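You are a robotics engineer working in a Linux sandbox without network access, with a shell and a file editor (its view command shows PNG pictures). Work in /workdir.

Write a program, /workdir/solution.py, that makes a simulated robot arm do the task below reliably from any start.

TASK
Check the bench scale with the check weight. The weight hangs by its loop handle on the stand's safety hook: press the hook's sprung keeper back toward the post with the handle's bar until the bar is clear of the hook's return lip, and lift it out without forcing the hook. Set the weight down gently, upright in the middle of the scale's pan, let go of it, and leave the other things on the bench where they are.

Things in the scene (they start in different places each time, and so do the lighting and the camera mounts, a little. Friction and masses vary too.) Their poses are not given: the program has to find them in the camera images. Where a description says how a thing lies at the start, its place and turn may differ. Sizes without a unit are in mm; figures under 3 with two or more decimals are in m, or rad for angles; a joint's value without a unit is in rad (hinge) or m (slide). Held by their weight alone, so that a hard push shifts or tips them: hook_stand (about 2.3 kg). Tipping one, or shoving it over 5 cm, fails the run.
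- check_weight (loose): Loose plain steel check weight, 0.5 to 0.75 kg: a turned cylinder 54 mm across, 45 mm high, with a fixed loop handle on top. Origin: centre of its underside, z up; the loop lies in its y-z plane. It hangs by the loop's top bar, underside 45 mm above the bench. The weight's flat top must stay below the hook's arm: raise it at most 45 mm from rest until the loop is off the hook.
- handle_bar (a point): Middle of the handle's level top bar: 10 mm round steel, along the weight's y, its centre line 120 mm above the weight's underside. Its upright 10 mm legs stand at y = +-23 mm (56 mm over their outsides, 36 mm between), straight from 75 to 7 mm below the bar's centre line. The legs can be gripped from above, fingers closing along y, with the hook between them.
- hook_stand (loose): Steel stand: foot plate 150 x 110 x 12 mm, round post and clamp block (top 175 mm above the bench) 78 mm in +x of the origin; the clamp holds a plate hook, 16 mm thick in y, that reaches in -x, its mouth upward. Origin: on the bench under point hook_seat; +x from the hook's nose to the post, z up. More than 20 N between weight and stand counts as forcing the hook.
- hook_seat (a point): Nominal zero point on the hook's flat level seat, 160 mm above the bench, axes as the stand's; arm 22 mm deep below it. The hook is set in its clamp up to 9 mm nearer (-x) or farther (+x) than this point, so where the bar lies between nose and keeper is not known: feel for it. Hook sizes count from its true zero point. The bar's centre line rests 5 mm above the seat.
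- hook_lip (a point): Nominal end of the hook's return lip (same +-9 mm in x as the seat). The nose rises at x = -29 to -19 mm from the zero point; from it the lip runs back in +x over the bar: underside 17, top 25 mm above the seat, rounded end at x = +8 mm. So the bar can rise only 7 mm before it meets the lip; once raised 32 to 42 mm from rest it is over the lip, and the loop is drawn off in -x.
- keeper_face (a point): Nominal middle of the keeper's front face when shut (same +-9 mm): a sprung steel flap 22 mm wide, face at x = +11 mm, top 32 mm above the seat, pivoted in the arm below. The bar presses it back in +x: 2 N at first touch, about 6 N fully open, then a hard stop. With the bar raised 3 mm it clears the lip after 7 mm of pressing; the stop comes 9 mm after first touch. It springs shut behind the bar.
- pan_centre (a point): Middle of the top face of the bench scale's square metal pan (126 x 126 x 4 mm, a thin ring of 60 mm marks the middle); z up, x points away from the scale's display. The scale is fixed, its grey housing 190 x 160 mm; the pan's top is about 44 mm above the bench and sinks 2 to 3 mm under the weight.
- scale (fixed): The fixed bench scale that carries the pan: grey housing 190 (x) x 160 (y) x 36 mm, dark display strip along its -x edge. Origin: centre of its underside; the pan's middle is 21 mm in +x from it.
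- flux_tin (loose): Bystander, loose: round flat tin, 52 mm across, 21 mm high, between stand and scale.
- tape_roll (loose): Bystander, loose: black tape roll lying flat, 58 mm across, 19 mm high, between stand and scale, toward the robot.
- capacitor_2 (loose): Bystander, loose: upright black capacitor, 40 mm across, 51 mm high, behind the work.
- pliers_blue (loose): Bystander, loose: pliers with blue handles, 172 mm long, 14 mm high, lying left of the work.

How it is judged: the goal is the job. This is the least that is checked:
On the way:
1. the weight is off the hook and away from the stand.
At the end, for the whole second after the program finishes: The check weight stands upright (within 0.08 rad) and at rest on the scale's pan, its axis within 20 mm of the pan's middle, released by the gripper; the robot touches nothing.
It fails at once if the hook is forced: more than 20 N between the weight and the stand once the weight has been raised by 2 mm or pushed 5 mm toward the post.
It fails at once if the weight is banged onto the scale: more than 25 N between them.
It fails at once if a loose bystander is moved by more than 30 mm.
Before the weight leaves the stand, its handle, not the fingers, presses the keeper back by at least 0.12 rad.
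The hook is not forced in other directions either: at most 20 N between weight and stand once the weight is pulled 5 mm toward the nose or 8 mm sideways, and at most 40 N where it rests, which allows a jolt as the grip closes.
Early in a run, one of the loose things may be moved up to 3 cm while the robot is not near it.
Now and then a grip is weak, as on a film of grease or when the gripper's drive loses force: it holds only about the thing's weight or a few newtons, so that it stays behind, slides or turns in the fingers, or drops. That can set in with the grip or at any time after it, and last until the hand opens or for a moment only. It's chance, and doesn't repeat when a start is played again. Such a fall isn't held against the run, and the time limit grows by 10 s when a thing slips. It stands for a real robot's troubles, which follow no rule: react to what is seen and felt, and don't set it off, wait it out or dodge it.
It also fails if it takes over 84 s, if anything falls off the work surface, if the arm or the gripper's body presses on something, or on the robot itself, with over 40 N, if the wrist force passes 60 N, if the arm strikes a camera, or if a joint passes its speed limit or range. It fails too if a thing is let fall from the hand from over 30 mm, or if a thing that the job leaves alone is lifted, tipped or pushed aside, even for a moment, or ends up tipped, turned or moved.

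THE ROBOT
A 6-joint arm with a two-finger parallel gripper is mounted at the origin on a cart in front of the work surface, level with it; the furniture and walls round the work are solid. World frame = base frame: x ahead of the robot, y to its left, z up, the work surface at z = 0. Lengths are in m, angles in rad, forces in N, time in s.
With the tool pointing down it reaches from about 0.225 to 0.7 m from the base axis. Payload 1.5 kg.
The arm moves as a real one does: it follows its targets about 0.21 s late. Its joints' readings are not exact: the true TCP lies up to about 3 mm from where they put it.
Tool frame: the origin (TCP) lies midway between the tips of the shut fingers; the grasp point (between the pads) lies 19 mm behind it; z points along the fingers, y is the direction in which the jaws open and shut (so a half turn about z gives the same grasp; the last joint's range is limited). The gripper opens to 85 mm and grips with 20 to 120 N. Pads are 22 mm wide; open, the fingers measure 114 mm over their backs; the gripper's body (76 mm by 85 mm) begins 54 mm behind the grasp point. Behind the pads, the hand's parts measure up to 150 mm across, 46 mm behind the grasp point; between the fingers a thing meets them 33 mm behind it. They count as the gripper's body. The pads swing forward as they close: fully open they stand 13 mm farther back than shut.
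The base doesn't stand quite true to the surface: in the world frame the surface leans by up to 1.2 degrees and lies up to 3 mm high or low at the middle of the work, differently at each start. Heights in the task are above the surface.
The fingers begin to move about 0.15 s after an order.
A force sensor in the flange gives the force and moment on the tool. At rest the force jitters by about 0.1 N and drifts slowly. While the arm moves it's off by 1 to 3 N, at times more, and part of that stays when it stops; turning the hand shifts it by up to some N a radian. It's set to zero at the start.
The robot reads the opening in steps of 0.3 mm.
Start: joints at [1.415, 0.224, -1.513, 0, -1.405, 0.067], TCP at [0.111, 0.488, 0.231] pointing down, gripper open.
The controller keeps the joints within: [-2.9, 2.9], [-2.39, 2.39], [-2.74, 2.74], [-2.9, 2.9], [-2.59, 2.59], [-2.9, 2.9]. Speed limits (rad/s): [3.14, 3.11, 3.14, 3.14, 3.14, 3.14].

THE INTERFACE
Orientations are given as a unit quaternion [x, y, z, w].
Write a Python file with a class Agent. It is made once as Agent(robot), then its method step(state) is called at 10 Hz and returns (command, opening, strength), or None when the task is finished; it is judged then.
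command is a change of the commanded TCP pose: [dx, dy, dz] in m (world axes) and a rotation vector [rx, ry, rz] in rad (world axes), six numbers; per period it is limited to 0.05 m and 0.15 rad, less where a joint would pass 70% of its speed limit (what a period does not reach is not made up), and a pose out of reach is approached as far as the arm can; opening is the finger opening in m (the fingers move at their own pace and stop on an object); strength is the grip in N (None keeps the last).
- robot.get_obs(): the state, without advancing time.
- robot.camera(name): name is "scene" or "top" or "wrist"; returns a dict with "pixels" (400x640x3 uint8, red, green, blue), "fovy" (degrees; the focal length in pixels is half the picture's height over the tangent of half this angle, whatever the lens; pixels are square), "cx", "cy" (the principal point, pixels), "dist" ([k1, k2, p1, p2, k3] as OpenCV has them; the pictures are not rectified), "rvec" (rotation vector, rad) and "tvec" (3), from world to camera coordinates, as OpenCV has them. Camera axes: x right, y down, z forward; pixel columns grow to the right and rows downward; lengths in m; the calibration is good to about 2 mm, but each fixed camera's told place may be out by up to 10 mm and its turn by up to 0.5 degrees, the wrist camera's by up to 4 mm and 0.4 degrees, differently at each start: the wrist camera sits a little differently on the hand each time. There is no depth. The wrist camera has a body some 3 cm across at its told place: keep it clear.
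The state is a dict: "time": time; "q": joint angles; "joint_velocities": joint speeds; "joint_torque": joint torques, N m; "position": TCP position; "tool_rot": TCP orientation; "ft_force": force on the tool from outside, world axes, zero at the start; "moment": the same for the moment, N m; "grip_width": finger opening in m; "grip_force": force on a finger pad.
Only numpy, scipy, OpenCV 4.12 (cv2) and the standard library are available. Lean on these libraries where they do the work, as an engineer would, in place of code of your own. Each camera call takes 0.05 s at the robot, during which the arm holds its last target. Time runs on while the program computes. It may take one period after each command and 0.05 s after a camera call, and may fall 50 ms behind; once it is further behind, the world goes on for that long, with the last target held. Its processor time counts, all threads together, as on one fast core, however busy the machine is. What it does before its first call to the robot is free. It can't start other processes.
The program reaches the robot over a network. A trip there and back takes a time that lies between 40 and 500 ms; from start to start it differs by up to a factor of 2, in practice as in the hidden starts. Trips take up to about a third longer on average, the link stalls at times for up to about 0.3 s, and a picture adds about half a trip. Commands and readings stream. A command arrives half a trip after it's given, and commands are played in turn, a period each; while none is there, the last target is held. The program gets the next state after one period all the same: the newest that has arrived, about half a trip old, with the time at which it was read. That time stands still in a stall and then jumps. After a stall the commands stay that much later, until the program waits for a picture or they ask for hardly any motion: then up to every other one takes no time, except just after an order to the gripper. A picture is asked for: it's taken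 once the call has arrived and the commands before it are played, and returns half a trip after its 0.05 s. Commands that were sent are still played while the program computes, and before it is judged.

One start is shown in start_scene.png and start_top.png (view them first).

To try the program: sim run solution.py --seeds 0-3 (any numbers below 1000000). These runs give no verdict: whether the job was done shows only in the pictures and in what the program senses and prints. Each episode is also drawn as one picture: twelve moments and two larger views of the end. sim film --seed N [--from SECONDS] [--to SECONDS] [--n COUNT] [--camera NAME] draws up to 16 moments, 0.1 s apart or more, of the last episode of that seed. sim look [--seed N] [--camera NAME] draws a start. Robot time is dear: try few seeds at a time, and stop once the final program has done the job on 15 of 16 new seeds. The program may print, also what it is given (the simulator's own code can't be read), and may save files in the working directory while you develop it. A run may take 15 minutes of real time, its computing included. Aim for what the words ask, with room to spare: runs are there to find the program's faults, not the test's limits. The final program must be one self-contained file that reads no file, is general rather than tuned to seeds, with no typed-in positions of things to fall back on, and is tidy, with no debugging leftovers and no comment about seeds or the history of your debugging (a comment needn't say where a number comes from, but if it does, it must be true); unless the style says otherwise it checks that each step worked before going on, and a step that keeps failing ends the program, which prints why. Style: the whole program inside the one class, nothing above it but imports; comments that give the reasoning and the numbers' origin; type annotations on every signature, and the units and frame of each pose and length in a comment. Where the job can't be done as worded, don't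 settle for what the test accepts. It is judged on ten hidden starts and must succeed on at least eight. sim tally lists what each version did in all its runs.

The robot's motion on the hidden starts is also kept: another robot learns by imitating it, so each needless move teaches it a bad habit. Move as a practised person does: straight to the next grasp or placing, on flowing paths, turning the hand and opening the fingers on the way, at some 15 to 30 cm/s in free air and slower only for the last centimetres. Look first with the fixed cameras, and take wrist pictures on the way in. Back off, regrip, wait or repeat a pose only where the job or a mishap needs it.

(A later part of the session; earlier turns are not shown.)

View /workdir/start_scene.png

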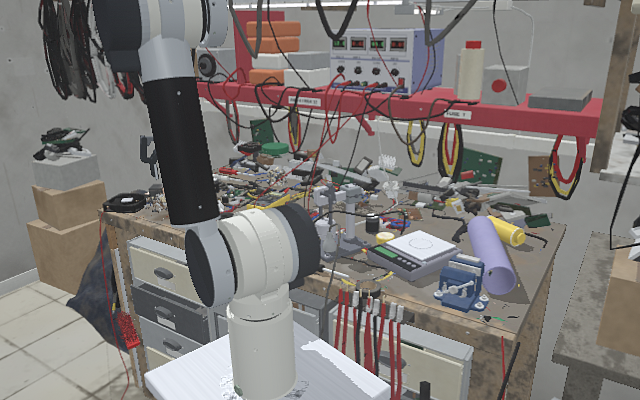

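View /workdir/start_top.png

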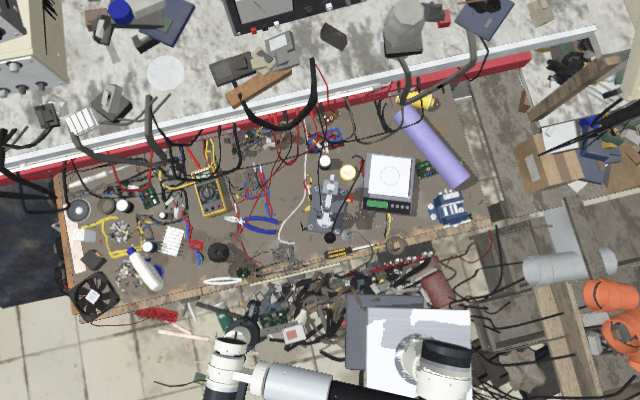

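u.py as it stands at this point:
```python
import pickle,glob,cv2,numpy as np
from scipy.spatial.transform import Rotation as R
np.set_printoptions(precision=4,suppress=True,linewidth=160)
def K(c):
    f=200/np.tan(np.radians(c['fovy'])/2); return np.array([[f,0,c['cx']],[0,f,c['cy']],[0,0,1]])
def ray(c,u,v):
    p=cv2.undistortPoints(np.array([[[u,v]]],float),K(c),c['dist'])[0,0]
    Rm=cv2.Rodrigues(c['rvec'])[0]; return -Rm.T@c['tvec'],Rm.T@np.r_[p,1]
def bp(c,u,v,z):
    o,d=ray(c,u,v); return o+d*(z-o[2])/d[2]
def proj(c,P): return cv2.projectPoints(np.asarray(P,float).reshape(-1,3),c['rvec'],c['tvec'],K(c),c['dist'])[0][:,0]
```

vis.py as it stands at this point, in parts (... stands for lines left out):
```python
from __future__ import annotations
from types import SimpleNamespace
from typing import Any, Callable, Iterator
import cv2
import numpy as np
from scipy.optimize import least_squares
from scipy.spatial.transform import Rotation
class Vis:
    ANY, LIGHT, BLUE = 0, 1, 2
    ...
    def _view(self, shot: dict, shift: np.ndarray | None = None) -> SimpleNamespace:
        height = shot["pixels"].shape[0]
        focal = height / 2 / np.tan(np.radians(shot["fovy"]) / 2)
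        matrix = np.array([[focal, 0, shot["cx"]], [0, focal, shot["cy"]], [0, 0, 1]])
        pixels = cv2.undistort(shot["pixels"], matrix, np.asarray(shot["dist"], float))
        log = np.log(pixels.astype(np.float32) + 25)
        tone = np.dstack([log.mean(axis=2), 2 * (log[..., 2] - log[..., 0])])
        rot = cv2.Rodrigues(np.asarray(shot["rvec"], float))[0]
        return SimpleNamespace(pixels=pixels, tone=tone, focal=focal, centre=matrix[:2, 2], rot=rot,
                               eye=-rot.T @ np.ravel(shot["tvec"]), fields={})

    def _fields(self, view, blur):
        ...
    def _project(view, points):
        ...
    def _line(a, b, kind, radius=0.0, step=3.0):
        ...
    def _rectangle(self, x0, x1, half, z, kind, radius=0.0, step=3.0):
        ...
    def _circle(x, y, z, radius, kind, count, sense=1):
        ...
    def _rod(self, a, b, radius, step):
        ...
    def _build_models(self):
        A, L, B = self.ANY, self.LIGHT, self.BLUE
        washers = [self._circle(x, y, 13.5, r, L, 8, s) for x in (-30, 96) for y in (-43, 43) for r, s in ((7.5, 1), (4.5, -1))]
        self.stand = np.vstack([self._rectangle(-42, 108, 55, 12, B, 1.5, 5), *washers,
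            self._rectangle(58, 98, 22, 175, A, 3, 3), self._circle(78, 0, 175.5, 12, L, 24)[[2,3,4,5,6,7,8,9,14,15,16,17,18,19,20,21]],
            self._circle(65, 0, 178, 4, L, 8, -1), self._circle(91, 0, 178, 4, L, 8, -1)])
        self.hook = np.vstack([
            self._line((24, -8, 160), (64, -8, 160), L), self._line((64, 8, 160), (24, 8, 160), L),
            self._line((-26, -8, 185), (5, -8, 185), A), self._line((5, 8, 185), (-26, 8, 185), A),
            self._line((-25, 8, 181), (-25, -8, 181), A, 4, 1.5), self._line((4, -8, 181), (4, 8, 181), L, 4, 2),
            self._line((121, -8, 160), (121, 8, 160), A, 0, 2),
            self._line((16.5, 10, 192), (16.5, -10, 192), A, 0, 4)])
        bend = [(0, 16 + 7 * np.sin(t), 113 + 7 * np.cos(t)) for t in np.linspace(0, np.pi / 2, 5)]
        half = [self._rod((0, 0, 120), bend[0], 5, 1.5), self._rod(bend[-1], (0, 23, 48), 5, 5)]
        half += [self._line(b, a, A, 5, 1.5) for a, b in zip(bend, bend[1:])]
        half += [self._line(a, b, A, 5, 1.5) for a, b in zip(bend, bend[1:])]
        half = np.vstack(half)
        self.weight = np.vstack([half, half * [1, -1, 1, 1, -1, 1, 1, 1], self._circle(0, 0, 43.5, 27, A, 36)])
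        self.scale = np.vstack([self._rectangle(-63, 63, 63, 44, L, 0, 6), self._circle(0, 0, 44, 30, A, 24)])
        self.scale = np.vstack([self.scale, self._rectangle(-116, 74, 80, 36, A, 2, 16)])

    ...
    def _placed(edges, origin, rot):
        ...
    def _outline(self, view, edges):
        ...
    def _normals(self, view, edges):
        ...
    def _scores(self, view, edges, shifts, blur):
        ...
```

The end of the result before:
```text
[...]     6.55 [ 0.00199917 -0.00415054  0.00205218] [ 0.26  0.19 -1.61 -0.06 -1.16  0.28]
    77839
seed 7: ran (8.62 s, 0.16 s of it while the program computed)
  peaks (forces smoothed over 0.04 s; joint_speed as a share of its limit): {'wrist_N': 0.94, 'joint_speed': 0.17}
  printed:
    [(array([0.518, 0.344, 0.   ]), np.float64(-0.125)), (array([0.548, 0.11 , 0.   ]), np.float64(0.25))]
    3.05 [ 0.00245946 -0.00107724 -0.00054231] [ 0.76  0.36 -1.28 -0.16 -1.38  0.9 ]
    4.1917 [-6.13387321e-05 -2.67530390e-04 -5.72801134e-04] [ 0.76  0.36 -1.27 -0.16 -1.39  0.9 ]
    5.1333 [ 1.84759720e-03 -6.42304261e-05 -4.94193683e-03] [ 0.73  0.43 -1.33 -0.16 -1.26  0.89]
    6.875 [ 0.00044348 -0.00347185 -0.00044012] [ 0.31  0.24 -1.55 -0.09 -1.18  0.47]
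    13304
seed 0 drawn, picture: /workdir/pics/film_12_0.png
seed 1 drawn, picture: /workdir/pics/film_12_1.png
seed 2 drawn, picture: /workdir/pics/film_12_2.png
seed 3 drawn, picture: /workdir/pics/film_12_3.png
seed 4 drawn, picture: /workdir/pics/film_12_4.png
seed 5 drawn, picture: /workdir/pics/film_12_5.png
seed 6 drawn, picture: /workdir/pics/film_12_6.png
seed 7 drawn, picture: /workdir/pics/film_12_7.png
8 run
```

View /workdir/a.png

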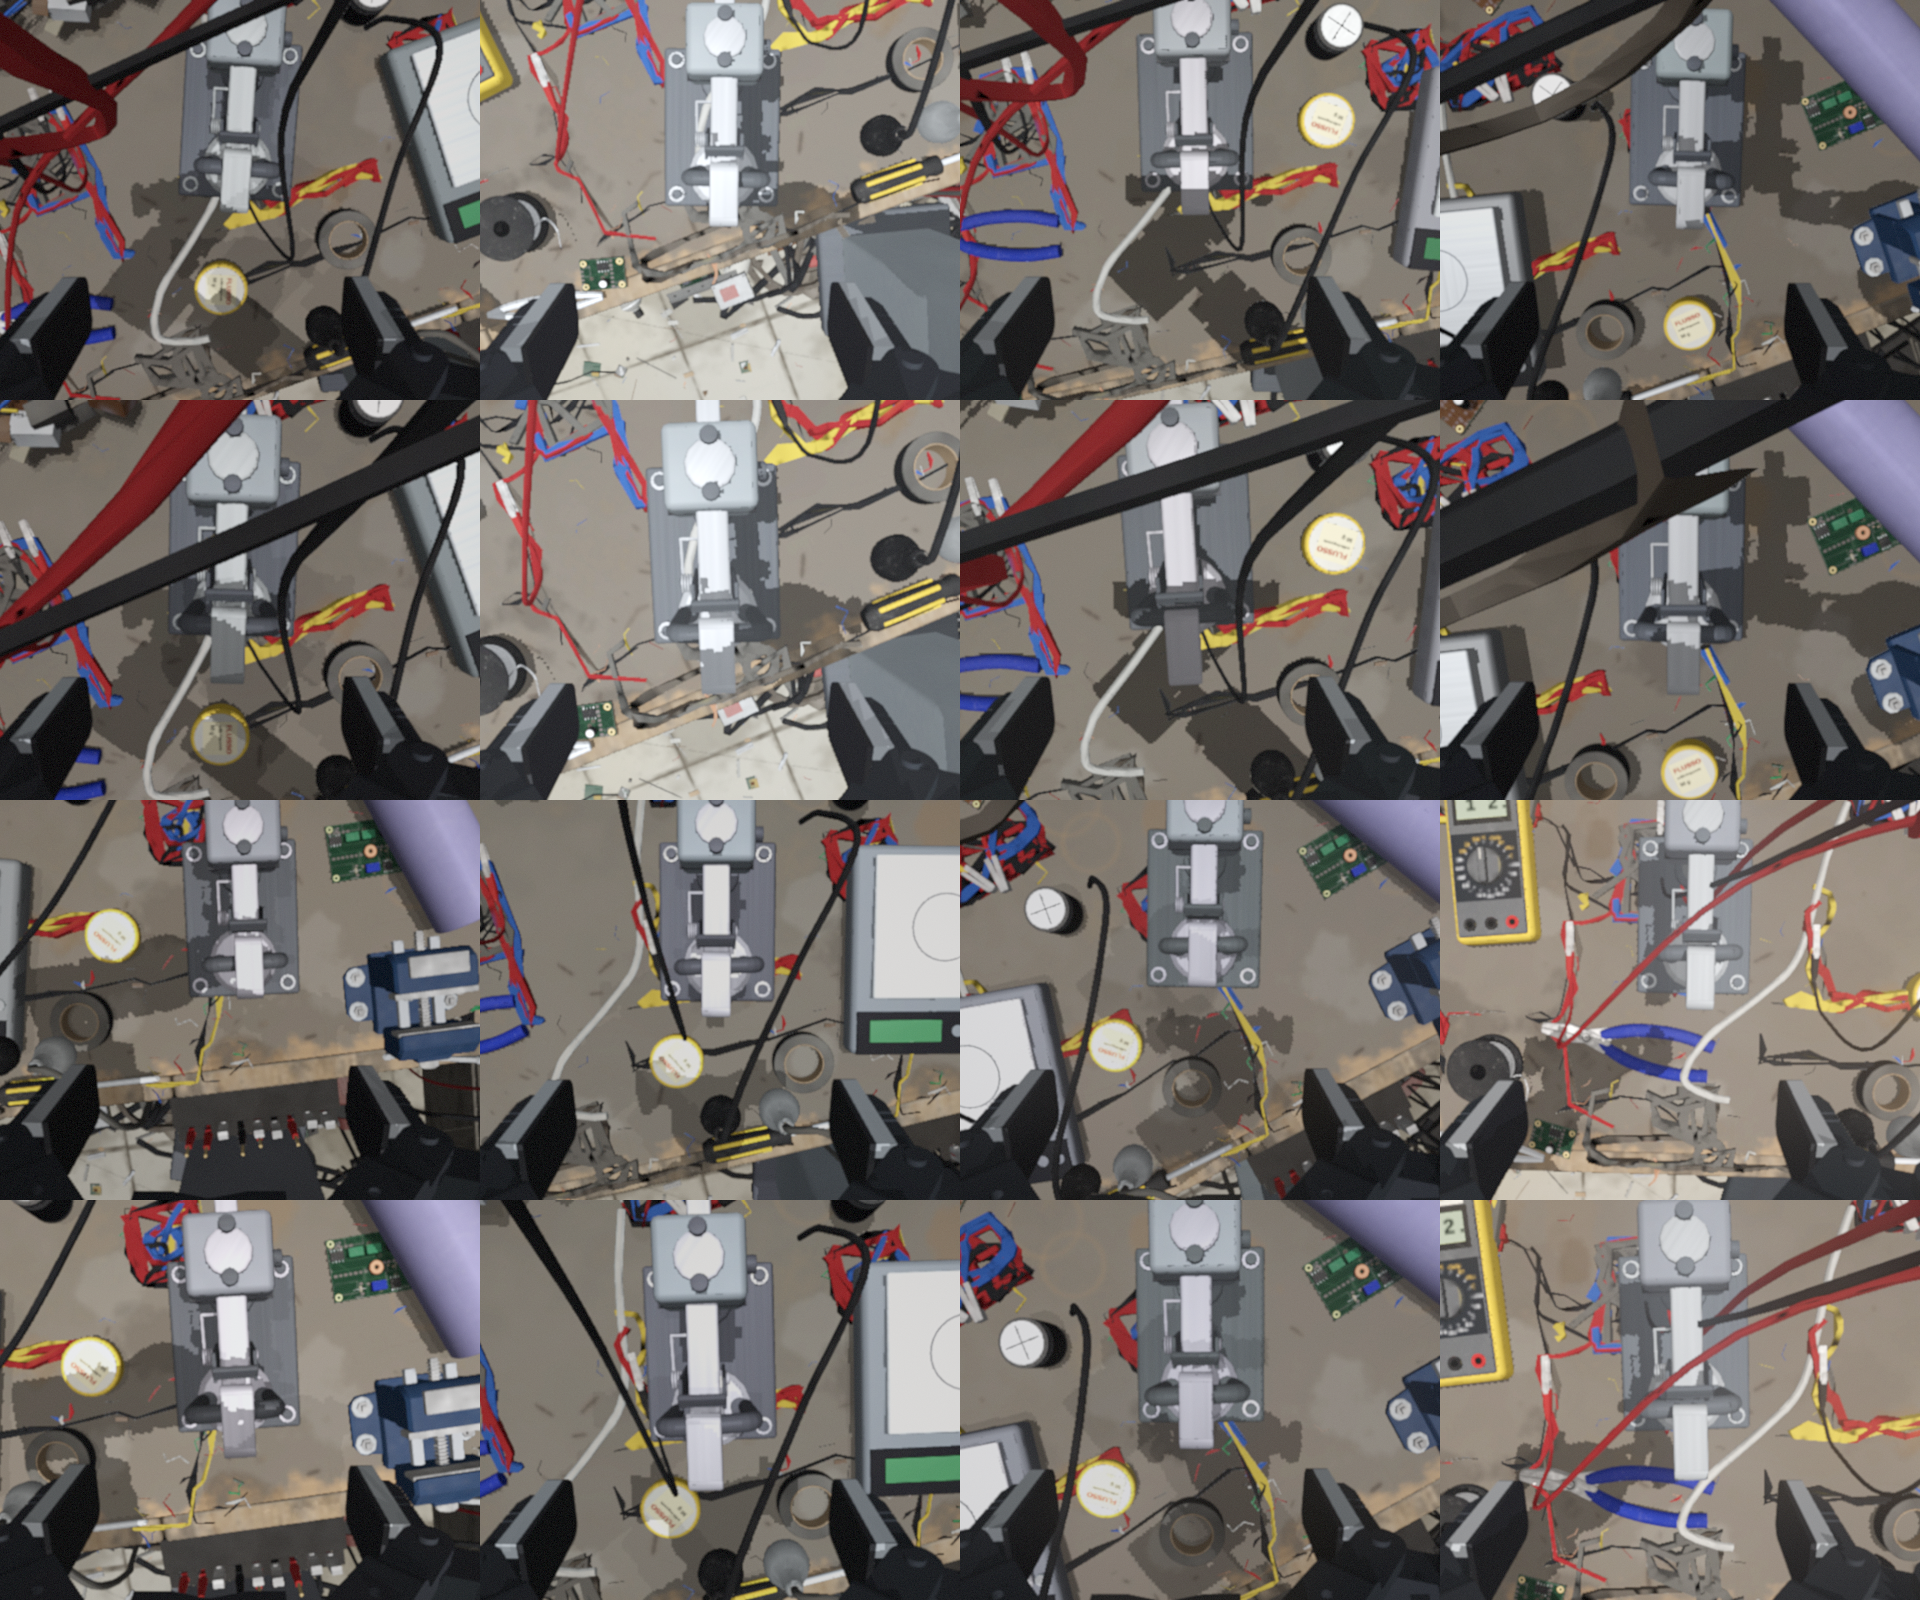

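```bash
cd /workdir; cat >> vis.py <<'E'

    def _unhidden(self, view, points, boxes):
        seen = np.ones(len(points), bool)
        for origin, rot, low, high in boxes:
            start, end = (points - origin) @ rot, (view.eye - origin) @ rot
            with np.errstate(divide="ignore", invalid="ignore"):
                a, b = ((np.array(c) / 1000 - start) / (end - start) for c in (low, high))
            enter, leave = np.minimum(a, b).max(axis=1), np.maximum(a, b).min(axis=1)
            seen &= ~((leave > enter) & (leave > 0.02) & (enter < 1))
        return seen

    def _match(self, view, edges, reach):
        _, uv, n = self._normals(view, edges)
        offsets = np.arange(-reach - 1, reach + 1.01, 0.5)
        side = np.array([-1.0, 0.0, 1.0])
        at = (uv[:, None, None] + n[:, None, None] * offsets[:, None] + (n[:, ::-1] * [1, -1])[:, None, None] * side[:, None, None]).astype(np.float32)
        flat = at.reshape(len(uv), -1, 2)
        tone = cv2.remap(view.tone, flat, None, cv2.INTER_LINEAR, borderMode=cv2.BORDER_REPLICATE).reshape(len(uv), 3, -1, 2)
        mean = tone.mean(axis=1)
        slope = mean[:, 2:] - mean[:, :-2]
        across = np.linalg.norm(tone[:, 2, 1:-1] - tone[:, 0, 1:-1], axis=2) / 2
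        kind = edges[:, 7:8]
        size = np.linalg.norm(slope, axis=2)
        rise = np.where(kind == self.ANY, size, np.where(kind == self.LIGHT, slope[..., 0], slope[..., 1]))
        mid = rise[:, 1:-1]
        peak = (mid >= rise[:, :-2]) & (mid > rise[:, 2:]) & (mid > 0.02) & (across[:, 1:-1] < 0.5 * size[:, 1:-1])
        worth = peak * mid / (np.abs(mid) + 0.05) * np.exp(-0.5 * (offsets[2:-2] / reach) ** 2 * 2)
        best, row = worth.argmax(axis=1), np.arange(len(uv))
        l, c, r = (rise[row, best + i] for i in range(3))
        found = offsets[2:-2][best] + 0.25 * (l - r) / np.minimum(l - 2 * c + r, -1e-9)
        inside = np.all((uv > 4) & (uv < np.array(view.tone.shape[1::-1]) - 5), axis=1)
        ok = inside & peak[row, best]
        return ok, uv + n * np.where(ok, found, 0)[:, None], n, inside

    def _fit(self, views, model, start, spread, reaches, boxes=None):
        x = start.copy()
        for reach in reaches:
            edges, matches, tallies = model(x), [], []
            for view in views:
                ok, target, n, inside = self._match(view, edges, reach)
                if boxes:
                    inside &= self._unhidden(view, self._outline(view, edges)[0], boxes(x))
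                ok &= inside
                matches.append((view, ok, target[ok], n[ok]))
                tallies.append(inside)
            def residuals(z):
                e = model(start + z * spread)
                return np.concatenate([((self._project(v, self._outline(v, e[ok])[0]) - t) * n).sum(axis=1) for v, ok, t, n in matches] + [z])
            def loss(s):
                rho = np.array([np.log1p(s), 1 / (1 + s), -1 / (1 + s) ** 2])
                rho[:, -len(x):] = [s[-len(x):], np.ones(len(x)), np.zeros(len(x))]
                return rho
            fit = least_squares(residuals, (x - start) / spread, loss=loss, f_scale=max(0.5, reach / 3), max_nfev=6, x_scale='jac')
            x = start + fit.x * spread
        good = np.zeros((len(views), len(edges)), bool)
        good[np.array([m[1] for m in matches])] = np.abs(fit.fun[:-len(x)]) < 0.8
        self.dbg=(matches,fit)
        return x, good, np.array(tallies)
E
cat > t2.py <<'E'
from u import *
from vis import *
V=Vis();V._build_models()
D=[pickle.load(open(f,'rb')) for f in sorted(glob.glob('d/app_*'))]
ims=[];X=[]
def strips(yi,yo,zt,zb):
    out=[]
    for y0,y1 in((yi,yo),(-yo,-yi)):
        c=[(11,y0,zb),(11,y1,zb),(11,y1,zt),(11,y0,zt)]
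        out+=[V._line(c[1],c[2],1,0,1.5),V._line(c[3],c[0],1,0,1.5),V._line(c[2],c[3],0,0,.7),V._line(c[0],c[1],0,0,.7)]
    return np.vstack(out)
for d in D:
    v=V._view(d['w0']);st=d['st0'];T=R.from_quat(st['tool_rot']).as_matrix()
    v.eye=T.T@(v.eye-st['position']);v.rot=v.rot@T
    m=strips(44.5,49.5,-13.5,-47.5)
    a=np.arange(-5,5.1,.5)/1000;g=np.stack(np.meshgrid(a,a,a),-1).reshape(-1,3)
    S=V._scores(v,m,g,.8);x0=g[S.argmax()]
    def model(x):
        e=m.copy();yy=np.abs(m[:,1])
        e[:,1]+=np.sign(m[:,1])*x[3]*(yy-.0445)/.005; e[:,2]+=x[4]*(m[:,2]+.0135)/-.034
        e[:,:3]+=x[:3];return e
    x,good,ins=V._fit([v],model,np.r_[x0,0,0],np.full(5,.003),(3,2,1.5))
    print(v.eye,S.max(),x0*1000,x*1000,good.mean(),st['grip_width']);X.append(x*1000)
    im=cv2.resize(v.pixels,None,fx=4,fy=4,interpolation=cv2.INTER_CUBIC)
    for p in V._project(v,model(x)[:,:3]): cv2.circle(im,tuple(int(x) for x in p*4+2),1,(255,0,255),-1)
    ims.append(np.hstack([im[1050:1500,300:780],im[1050:1500,1650:2130]]))
print(np.mean(X,0),np.std(X,0))
cv2.imwrite('a.png',np.vstack([np.hstack(ims[i*2:i*2+2]) for i in range(3)])[...,::-1])
E
python3 t2.py
```

View /workdir/a.png

```text
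[ 0.0769  0.0064 -0.1438] 0.635126256942749 [ 0. -2. -5.] [-0.1239 -2.2522 -4.7583  0.5958  0.7085] 0.775 0.085362
[ 0.0769  0.0064 -0.1438] 0.7267913341522216 [-2.   0.5 -5. ] [-2.2043  0.256  -5.0451  0.6264 -0.1325] 0.775 0.085362
[ 0.0769  0.0064 -0.1438] 0.6581913709640503 [ 0.5 -1.  -5. ] [ 0.2911 -0.9685 -5.7321  0.5757  0.6707] 0.7916666666666666 0.085362
[ 0.0769  0.0064 -0.1438] 0.7481033643086751 [-2.5 -0.5 -4. ] [-3.0628 -0.7635 -3.1377  0.6484 -0.0116] 0.8083333333333333 0.085362
[ 0.0769  0.0064 -0.1438] 0.6047953049341838 [ 3.   0.  -2.5] [ 2.7686 -0.2789 -1.8799  0.546   0.1637] 0.7083333333333334 0.085362
[ 0.0769  0.0064 -0.1438] 0.5175163269042968 [-1.   0.5 -5. ] [-1.1973  0.7928 -5.1125  0.6869  0.5173] 0.5416666666666666 0.085362
[ 0.0769  0.0064 -0.1438] 0.6574668248494466 [ 0.5 -1.   0. ] [ 0.6867 -1.0199 -0.8068  0.4849  0.6433] 0.7833333333333333 0.085362
[ 0.0769  0.0064 -0.1438] 0.7007104714711507 [-1.5 -4.  -4.5] [-1.5572 -3.8068 -4.9082  0.5157  0.7831] 0.8166666666666667 0.085362
[-0.5499 -1.0051 -3.9226  0.585   0.4178] [1.729  1.3608 1.6627 0.0639 0.3344]
```

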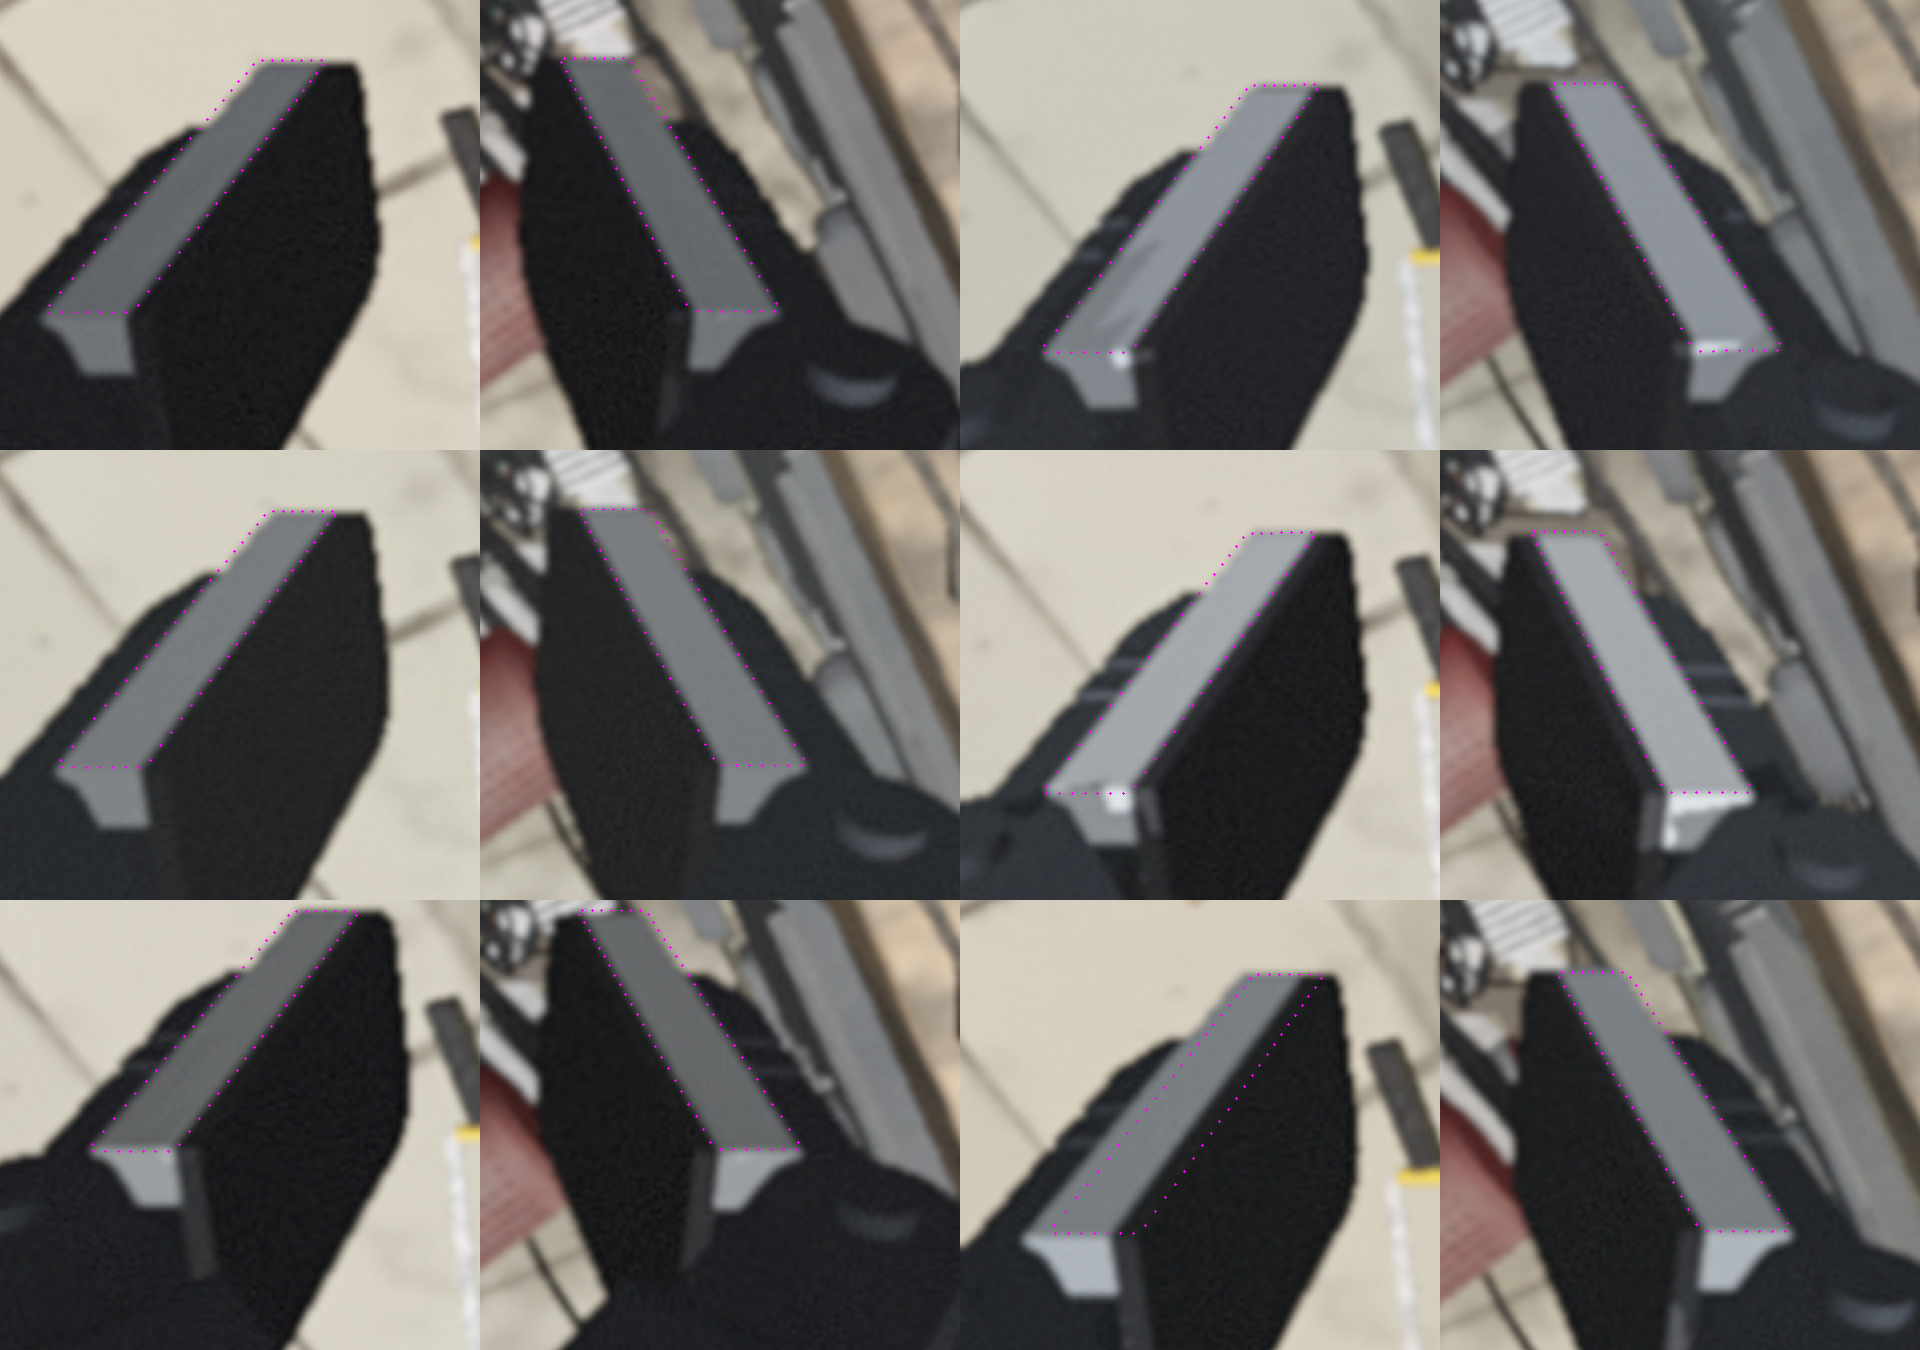

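```bash
cd /workdir; sed -i 's/np.float32) + 25)/np.float32) + 50)/; s/0.03 \*\* 2/0.025 ** 2/g' vis.py; cat >> vis.py <<'E'

    @staticmethod
    def _grid(*axes):
        return np.stack(np.meshgrid(*axes), axis=-1).reshape(-1, len(axes))

    def _calibrate(self, shot, position, rot):
        view = self._view(shot)
        view.eye, view.rot = rot.T @ (view.eye - position), view.rot @ rot
        strips = []
        for y0, y1 in ((44.6, 50), (-50, -44.6)):
            c = [(11, y0, -51), (11, y1, -51), (11, y1, -17), (11, y0, -17)]
            strips += [self._line(c[1], c[2], self.LIGHT, 0, 1.5), self._line(c[3], c[0], self.LIGHT, 0, 1.5), self._line(c[2], c[3], self.ANY, 0, 0.7)]
        strips = np.vstack(strips)
        steps = np.arange(-6, 6.1, 0.75) / 1000
        shifts = self._grid(steps, steps, steps)
        start = shifts[self._scores(view, strips, shifts, 1.0).argmax()]
        x, good, _ = self._fit([view], lambda x: self._placed(strips, x[:3], Rotation.from_rotvec([0, 0, x[3]]).as_matrix()), np.r_[start, 0], np.array([.003, .003, .003, .004]), (3, 1.5))
        self.mount_rot, self.mount_eye, self.mount_shift = view.rot, view.eye, -x[:3]
        return x, good.mean()

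    def _wrist_view(self, shot):
        view = self._view(shot)
        view.tool_rot = view.rot.T @ self.mount_rot
        view.tool = view.eye - view.tool_rot @ self.mount_eye
        view.eye = view.eye + view.tool_rot @ self.mount_shift
        return view

    def _frames(self, x):
        rot = Rotation.from_euler("xyz", x[3:6]).as_matrix()
        hook = x[:3] + rot[:, 0] * x[6]
        turn = Rotation.from_euler("z", x[5] + x[9]).as_matrix()
        bar = x[:3] + rot @ [x[7], x[8], 0.165]
        return (x[:3], rot), (hook, rot), (bar - [0, 0, 0.120], turn)

    def _assembly(self, x):
        return np.vstack([self._placed(m, *f) for m, f in zip((self.stand, self.hook, self.weight), self._frames(x))])

    def _solids(self, x):
        stand, hook, weight = self._frames(x)
        return [(*stand, (59, -21, 137), (97, 21, 173)), (*stand, (68, -10, 14), (88, 10, 137)),
                (*hook, (-28, -7.5, 139), (120, 7.5, 159)), (*hook, (-28, -7.5, 177), (7, 7.5, 184)),
                (*hook, (-28, -7.5, 159), (-19, 7.5, 177)), (*hook, (11, -11, 140), (16, 11, 189)),
                (*weight, (-22, -14, 1), (22, 14, 42)), (*weight, (-14, -22, 1), (14, 22, 42)),
                (*weight, (-3.5, -25, 116.5), (3.5, 25, 123.5))]

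    def _search(self, views, edges, poses, shifts, blur):
        return np.array([sum(self._scores(v, self._placed(edges, *p), shifts, blur) for v in views) / len(views) for p in poses])
E
cat > t3.py <<'E'
from u import *
from vis import *
import time
V=Vis();V._build_models()
D=[pickle.load(open(f,'rb')) for f in sorted(glob.glob('d/app_*'))]
ims=[]
n0=len(V.stand);n1=n0+len(V.hook)
SP=np.array([.01,.01,.005,.012,.012,.05,.005,.005,.003,.05])
def slide(views,x,i,vals,sl):
    e=V._assembly(x)[sl]; d=V._frames(x)[0][1]
    tot=0
    for v in views:
        s=V._unhidden(v,V._outline(v,e)[0],V._solids(x))
        tot=tot+V._scores(v,e[s],vals@d.T,1.0)
    return vals[tot.argmax()],tot.max()/len(views)
res=[]
for d in D:
    st=d['st0'];t=time.time();print(V._calibrate(d['w0'],st['position'],R.from_quat(st['tool_rot']).as_matrix()),time.time()-t)
    o,yaw=d['res'][0]
    for k in ('a','a2','b'):
        t=time.time()
        v=V._wrist_view(d[k]);a=np.arange(-.05,.051,.0025);g=V._grid(a,a,[0])
        yaws=yaw+np.arange(-.15,.16,.05)
        S=V._search([v],np.vstack([V.stand,V.hook[:46]])[::2],[(o,R.from_euler('z',y).as_matrix()) for y in yaws],g,2.)
        i,j=np.unravel_index(S.argmax(),S.shape);x=np.r_[o+g[j],0,0,yaws[i],0,0,0,0]
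        x[:6]=V._fit([v],lambda p:V._assembly(np.r_[p,0,0,0,0])[:n0+46],x[:6],SP[:6],(5,3),lambda p:V._solids(np.r_[p,0,0,0,0]))[0]
        h,sh=slide([v],x,6,V._grid(np.arange(-.011,.011,.0005),[0],[0]),slice(n0+46,n1));x[6]=h[0]
        h,sw=slide([v],x,6,V._grid(np.arange(-.014,.007,.0005)+x[6],np.arange(-.01,.01,.001),[0]),slice(n1,None));x[7:9]=h[:2]
        x,good,ins=V._fit([v],V._assembly,x,SP,(3,1.5),V._solids)
        print(k,(x*1000).round(1),'%.2f %.2f %.2f'%(S.max(),sh,sw),[round(good[:,s].sum()/ins[:,s].sum(),2).item() for s in(slice(0,n0),slice(n0,n1),slice(n1,None))],round(time.time()-t,2))
        if k!='a2':
            im=cv2.resize(v.pixels,None,fx=4,fy=4,interpolation=cv2.INTER_CUBIC)
            for p,gd,i_ in zip(V._project(v,V._outline(v,V._assembly(x))[0]),good[0],ins[0]):
                if i_: cv2.circle(im,tuple(int(x) for x in p*4+2),2,(0,255,0) if gd else (255,0,255),-1)
            ims.append(im[:1200,960:1600])
cv2.imwrite('a.png',np.hstack([ims[i] for i in (2,3,9)])[...,::-1])
cv2.imwrite('b.png',np.hstack([ims[i] for i in (5,12,11)])[...,::-1])
E
OMP_NUM_THREADS=1 python3 t3.py
```

View /workdir/a.png

```text
(array([-0.0001, -0.0023, -0.0015, -0.0026]), np.float64(0.8425925925925926)) 0.033901214599609375
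a [ 519.1  342.9   -0.6    9.7  -23.2 -156.4   -0.    -3.2    0.1   -5.6] 0.28 0.50 0.41 [0.64, 0.81, 0.56] 0.08
a2 [ 518.9  342.9   -1.1   10.9  -21.7 -158.2   -0.3   -3.6    0.4    8.5] 0.29 0.49 0.35 [0.62, 0.71, 0.59] 0.07
b [ 518.6  343.1   -0.4   10.3   -0.6 -158.6   -3.5   -7.2    0.1   15.3] 0.23 0.48 0.43 [0.42, 0.61, 0.54] 0.08
(array([-0.0022,  0.0002, -0.0012, -0.0042]), np.float64(0.8981481481481481)) 0.02367377281188965
a [348.9 421.    2.5  11.9 -18.5 -90.5  -1.1  -3.8  -0.4 -20.5] 0.39 0.48 0.37 [0.77, 0.72, 0.57] 0.07
a2 [348.8 420.9   2.9  11.8 -17.8 -91.3  -0.9  -3.8  -0.6 -15.4] 0.38 0.49 0.37 [0.76, 0.75, 0.58] 0.08
b [348.6 420.7   3.3  11.7 -16.8 -90.1  -5.3  -3.9  -0.8 -11.2] 0.34 0.39 0.40 [0.71, 0.63, 0.58] 0.08
(array([ 0.0003, -0.001 , -0.0022, -0.0022]), np.float64(0.8240740740740741)) 0.022535324096679688
a [514.5 347.   -3.6   1.8 -13.9  55.2 -10.6  -7.    0.5  12.8] 0.32 0.51 0.46 [0.63, 0.76, 0.5] 0.07
a2 [514.5 347.1  -3.9   3.2 -14.6  52.1 -10.5  -7.5   2.    6.5] 0.27 0.54 0.36 [0.54, 0.87, 0.51] 0.07
b [506.4 346.7  -3.1   3.5  11.   52.3  -6.8  -3.8  -0.2  -2.4] 0.26 0.54 0.24 [0.37, 0.87, 0.45] 0.07
(array([-0.0031, -0.0007,  0.0004,  0.0018]), np.float64(0.8981481481481481)) 0.024750947952270508
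a [ 563.6  127.    -4.7    5.   -19.1 -130.8   -3.6   -3.6   -0.4  -22.7] 0.36 0.42 0.41 [0.62, 0.59, 0.67] 0.07
a2 [ 563.3  127.3   -4.9    5.6  -18.1 -132.3   -4.1   -3.8   -0.5  -18.2] 0.35 0.46 0.44 [0.6, 0.66, 0.66] 0.08
b [ 563.3  127.6   -4.2    6.4    4.8 -133.    -6.5   -7.6   -0.5  -18.2] 0.26 0.30 0.48 [0.42, 0.67, 0.61] 0.08
(array([ 0.0027, -0.0002,  0.0015,  0.0033]), np.float64(0.7685185185185185)) 0.023058176040649414
a [480.6  72.2  -9.   12.6 -18.3 181.9   4.3  -3.2   2.2  18.4] 0.34 0.49 0.47 [0.73, 0.83, 0.66] 0.07
a2 [480.5  72.3  -8.5  12.3 -19.5 180.8   4.5  -3.1   2.2  22.6] 0.33 0.47 0.43 [0.78, 0.81, 0.69] 0.07
b [480.4  72.5  -8.4  12.7 -13.6 179.7   3.5  -4.3   1.9  24. ] 0.27 0.43 0.48 [0.55, 0.7, 0.67] 0.07
(array([-0.0001,  0.0001, -0.0034, -0.0027]), np.float64(0.7962962962962963)) 0.022486209869384766
a [498.8 286.5  -1.2   0.3  -3.3  30.4  -2.8  -2.9  -1.6  37. ] 0.38 0.51 0.41 [0.71, 0.81, 0.63] 0.07
a2 [498.7 286.5  -0.8   0.   -2.3  29.9  -3.   -3.1  -1.8  37.4] 0.39 0.53 0.46 [0.72, 0.77, 0.54] 0.07
b [498.7 286.6  -0.3   0.6  -1.7  29.3  -3.6  -3.5  -1.9  39.1] 0.37 0.51 0.46 [0.66, 0.76, 0.6] 0.07
(array([ 0.0006, -0.0011,  0.0028, -0.0021]), np.float64(0.8055555555555556)) 0.022005081176757812
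a [ 546.7  119.3    1.   -10.8   -8.6 -242.4    2.    -3.    -0.9   19.5] 0.38 0.64 0.42 [0.8, 0.8, 0.55] 0.07
a2 [ 546.6  119.2    1.1  -10.9   -7.8 -243.9    2.2   -2.7   -0.6   25.7] 0.38 0.54 0.47 [0.81, 0.73, 0.58] 0.07
b [ 546.3  119.3   -0.1  -10.7   -4.7 -243.3    0.5   -3.3   -0.4   34.7] 0.39 0.51 0.42 [0.69, 0.74, 0.64] 0.07
(array([-0.0016, -0.0039, -0.0013, -0.0021]), np.float64(0.8425925925925926)) 0.01957392692565918
a [475.2 464.   -1.3  -0.3  -2.8 275.7  -7.1  -2.8  -0.2  35.4] 0.34 0.57 0.35 [0.76, 0.81, 0.47] 0.07
a2 [475.1 463.9  -1.4  -0.6  -2.1 276.   -7.2  -2.7   0.3  31.8] 0.36 0.58 0.32 [0.75, 0.84, 0.46] 0.07
b [475.  463.9  -2.4  -1.3   0.2 277.3  -8.1  -3.7  -0.   44.3] 0.32 0.53 0.34 [0.6, 0.77, 0.49] 0.07
```

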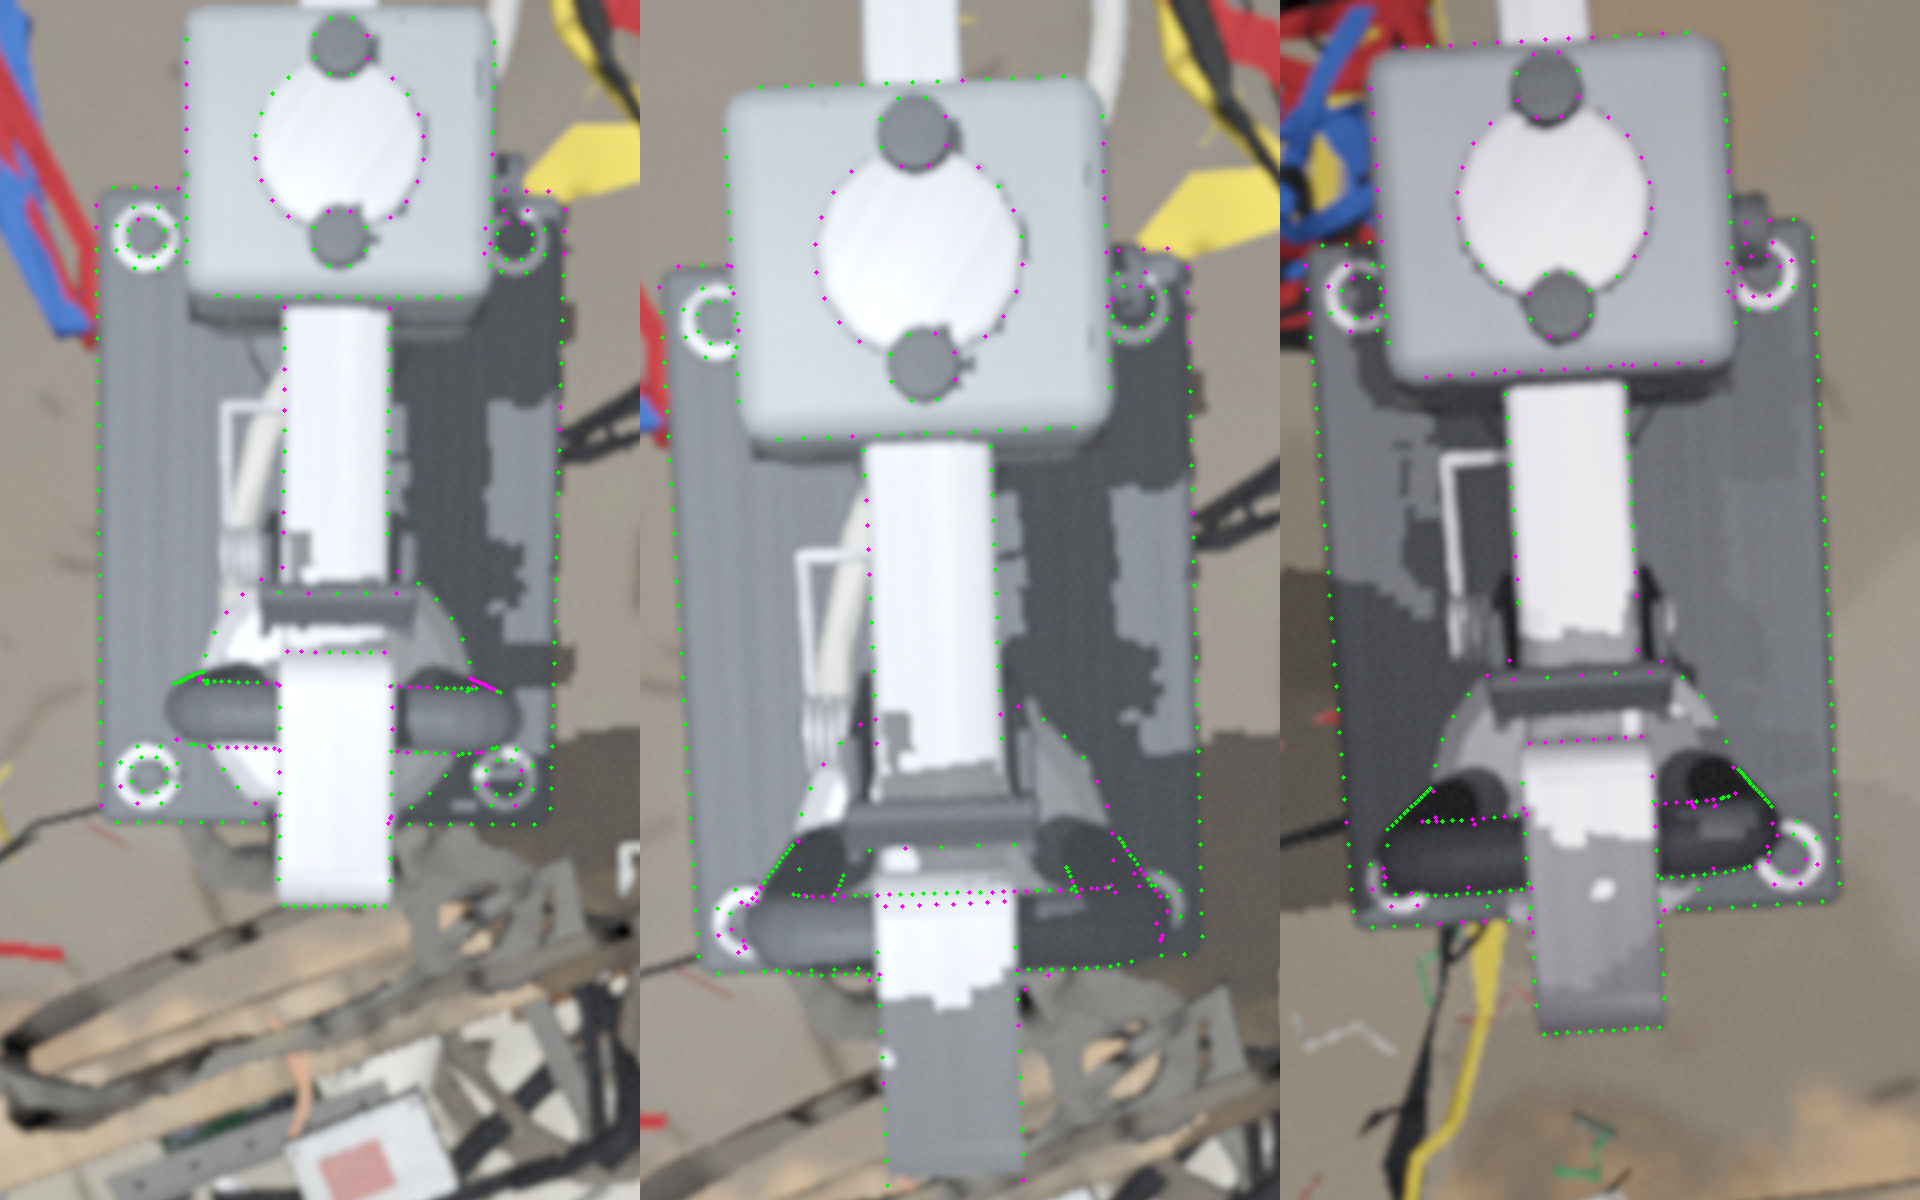

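```bash
cd /workdir; sed -i 's/for x in (-30, 96)/for x in (-28, 98)/; s/self._rectangle(-42, 108, 55/self._rectangle(-40, 110, 55/' vis.py; cat vis.py > exp.py; cat >> exp.py <<'E'
import pickle
from scipy.interpolate import BSpline
R=Rotation
SP=np.array([.01,.01,.005,.012,.012,.05,.005,.005,.003,.05])
class Agent(Vis):
    def __init__(s, robot):
        s.r=robot; s.g=None; s._build_models(); s.w=.085; s.log=[]; s.ph=''; s.out={'log':s.log}
    def cmd(s,p,r):
        c=np.r_[p-s.p,(r*s.R.inv()).as_rotvec()];s.p=np.array(p);s.R=r
        return c,s.w,80.
    def go(s,pts,r=None,speed=.25):
        r=s.R if r is None else r; r0=s.R; dr=(r*r0.inv()).as_rotvec()
        P=np.vstack([s.p,*pts]);k=min(2,len(P)-1)
        C=BSpline(np.r_[[0]*k,np.linspace(0,1,len(P)-k+1),[1]*k],P,k)(np.linspace(0,1,200))
        L=np.r_[0,np.cumsum(np.linalg.norm(np.diff(C,axis=0),axis=1))]
        n=int(max(L[-1]/speed*15.7,np.linalg.norm(dr)/0.07,np.sqrt(L[-1]/.8*5)*10,2))+1
        for u in (1-np.cos(np.linspace(0,np.pi,n+1)[1:]))/2:
            yield s.cmd(np.array([np.interp(u*L[-1],L,c) for c in C.T]),R.from_rotvec(dr*u)*r0)
    def wait(s,n):
        for i in range(n): yield s.cmd(s.p,s.R)
    def slide(V,views,x,vals,sl):
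        e=V._assembly(x)[sl]; d=V._frames(x)[0][1]; tot=0
        for v in views:
            s=V._unhidden(v,V._outline(v,e)[0],V._solids(x))
            tot=tot+V._scores(v,e[s],vals@d.T,1.0)
        return vals[tot.argmax()]
    def fit(V,views,o,yaw,x=None):
        n0=len(V.stand);n1=n0+len(V.hook)
        if x is None:
            a=np.arange(-.05,.051,.0025);g=V._grid(a,a,[0]);yaws=yaw+np.arange(-.15,.16,.05)
            S=V._search(views,np.vstack([V.stand,V.hook[:46]])[::2],[(o,R.from_euler('z',y).as_matrix()) for y in yaws],g,2.)
            i,j=np.unravel_index(S.argmax(),S.shape);x=np.r_[o+g[j],0,0,yaws[i],0,0,0,0]
        x=x.copy();x[6:]=0
        x[:6]=V._fit(views,lambda p:V._assembly(np.r_[p,0,0,0,0])[:n0+46],x[:6],SP[:6],(5,3),lambda p:V._solids(np.r_[p,0,0,0,0]))[0]
        x[6]=V.slide(views,x,V._grid(np.arange(-.011,.011,.0005),[0],[0]),slice(n0+46,n1))[0]
        x[7:9]=V.slide(views,x,V._grid(np.arange(-.014,.007,.0005)+x[6],np.arange(-.01,.01,.001),[0]),slice(n1,None))[:2]
        x,good,ins=V._fit(views,V._assembly,x,SP,(3,1.5),V._solids)
        print((x*1000).round(1).tolist(),[round(good[:,s].sum()/ins[:,s].sum(),2).item() for s in(slice(0,n0),slice(n0,n1),slice(n1,None))])
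        return x
    def shot(s,n):
        s.out[n]=s.r.camera('wrist');return s._wrist_view(s.out[n])
    def run(V):
        s=V;out=s.out
        out.update({'st0':s.st,'top':s.r.camera('top'),'w0':s.r.camera('wrist')})
        s._calibrate(out['w0'],s.p,s.R.as_matrix())
        g=np.stack(np.meshgrid(np.arange(.2,.76,.006),np.arange(-.4,.76,.006),[0]),-1).reshape(-1,3);r=np.hypot(g[:,0],g[:,1]);g=g[(r>.3)&(r<.75)]
        st=np.vstack([V.stand[:104:2],V.stand[104:168][(np.arange(64)%16<8)][::2],V.stand[168:228:2],V.hook[:46:2]])
        v=V._view(out['top']);res=[]
        for m in (st,V.scale[::2]):
            yaws=np.arange(-.75,.76,.125)
            S=np.array([V._scores(v,V._placed(m,np.array([.5,.25,0]),R.from_euler('z',y).as_matrix()),g-[.5,.25,0],.8) for y in yaws])
            a,b=np.unravel_index(S.argmax(),S.shape);res.append((g[b],yaws[a]))
        out['res']=res
        o,yaw=res[0];Z=R.from_euler('z',yaw)
        hand=lambda yaw,t:R.from_euler('z',yaw)*R.from_euler('y',-t)*R.from_euler('x',np.pi)
        yield from s.go([o+Z.apply([-.045,0,.25])],hand(yaw,.5),.3)
        A=s.shot('a');x=s.fit([A],o,yaw)
        F=s._frames(x);bar=F[2][0]+[0,0,.12]
        yield from s.go([bar+F[0][1]@[-.012,0,.045]],hand(x[5]+x[9],.25))
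        B=s.shot('b');x=s.fit([A,B],o,yaw,x);out['x']=x
        F=s._frames(x);bar=F[2][0]+[0,0,.12];ax=F[0][1];r=hand(x[5]+x[9],.25)
        s.ph='down'
        yield from s.go([bar+r.apply([0,0,.020])],r,.1)
        yield from s.wait(6);s.ph='close';s.w=.03
        yield from s.wait(14);s.ph='lift';p0=s.p.copy();out['p0']=p0
        yield from s.go([p0+ax@[0,-x[8],.0035]],hand(x[5],.25))
        yield from s.wait(8);s.ph='press';f0=s.st['ft_force']
        gap=x[6]+.006-x[7]
        while (f0-s.st['ft_force'])@ax[:,0]<8 and (s.p-p0)@ax[:,0]<gap+.013:
            yield s.cmd(s.p+ax[:,0]*(.0003 if (s.p-p0)@ax[:,0]>gap-.002 else .001),s.R)
        s.ph='hold';yield from s.wait(8);s.shot('p')
        s.ph='up'
        for i in range(34): yield s.cmd(s.p+ax@[0,0,.001],s.R)
        yield from s.wait(6);s.ph='draw';s.shot('u')
        yield from s.go([s.p-ax[:,0]*.09],None,.05)
        pan=res[1][0];side=np.sign((pan-s.p)@ax[:,1]);s.ph='carry'
        yield from s.go([s.p+side*ax[:,1]*.12,np.r_[pan[:2],s.p[2]]])
        s.shot('c');yield from s.wait(6);f0=s.st['ft_force'];s.ph='place'
        yield from s.go([s.p-[0,0,.025]]);
        while (s.st['ft_force']-f0)[2]<4.5 and s.p[2]>.12: yield s.cmd(s.p-[0,0,.0005],s.R)
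        yield from s.wait(8);s.ph='open';s.w=.085
        yield from s.wait(8);yield from s.go([s.p+[0,0,.07]]);s.shot('d')
        n='%05d'%(abs(out['top']['tvec'][0])*1e7%1e5);print(n)
        pickle.dump(out,open(f'/workdir/d/exp_{n}.pkl','wb'))
    def step(s, st):
        s.st=st
        if s.g is None:
            s.p=st['position'].copy(); s.R=R.from_quat(st['tool_rot']); s.g=s.run()
        s.log.append((s.ph,st,s.p.copy()))
        return next(s.g,None)
E
sim run exp.py --seeds 0-2; python3 -c "import matplotlib"
```

```text
seed 0: ran (35.57 s, 0.23 s of it while the program computed)
  peaks (forces smoothed over 0.04 s; joint_speed as a share of its limit): {'wrist_N': 19.67, 'joint_speed': 0.32}
  printed:
    [346.7, 421.1, 3.5, 9.8, -13.3, -88.2, 0.6, -2.3, -1.1, -32.7] [0.78, 0.71, 0.58]
    [346.5, 421.0, 3.7, 10.5, -10.4, -88.8, 0.1, -2.8, -0.8, -27.2] [0.74, 0.65, 0.59]
    25147
seed 1: ran (32.15 s, 0.17 s of it while the program computed)
  peaks (forces smoothed over 0.04 s; joint_speed as a share of its limit): {'wrist_N': 17.59, 'joint_speed': 0.25}
  printed:
    [473.1, 463.4, -1.2, -2.2, 5.3, 278.3, -5.9, -2.4, 0.4, 0.5] [0.74, 0.81, 0.51]
    [472.9, 463.4, -1.1, -1.7, 8.1, 277.1, -6.5, -2.3, 0.4, 26.2] [0.69, 0.69, 0.49]
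    92788
seed 2: ran (32.44 s, 0.22 s of it while the program computed)
  peaks (forces smoothed over 0.04 s; joint_speed as a share of its limit): {'wrist_N': 18.0, 'joint_speed': 0.18}
  printed:
    [561.6, 127.7, -3.4, 5.9, -16.1, -132.7, -0.9, -2.0, -0.7, -36.6] [0.78, 0.87, 0.63]
    [561.3, 127.8, -3.1, 5.5, -12.7, -132.9, -1.3, -2.5, -0.6, -26.1] [0.74, 0.8, 0.55]
    66172
seed 0 drawn, picture: /workdir/pics/film_15_0.png
seed 1 drawn, picture: /workdir/pics/film_15_1.png
seed 2 drawn, picture: /workdir/pics/film_15_2.png
3 run
Traceback (most recent call last):
  File "<string>", line 1, in <module>
    import matplotlib
ModuleNotFoundError: No module named 'matplotlib'
```

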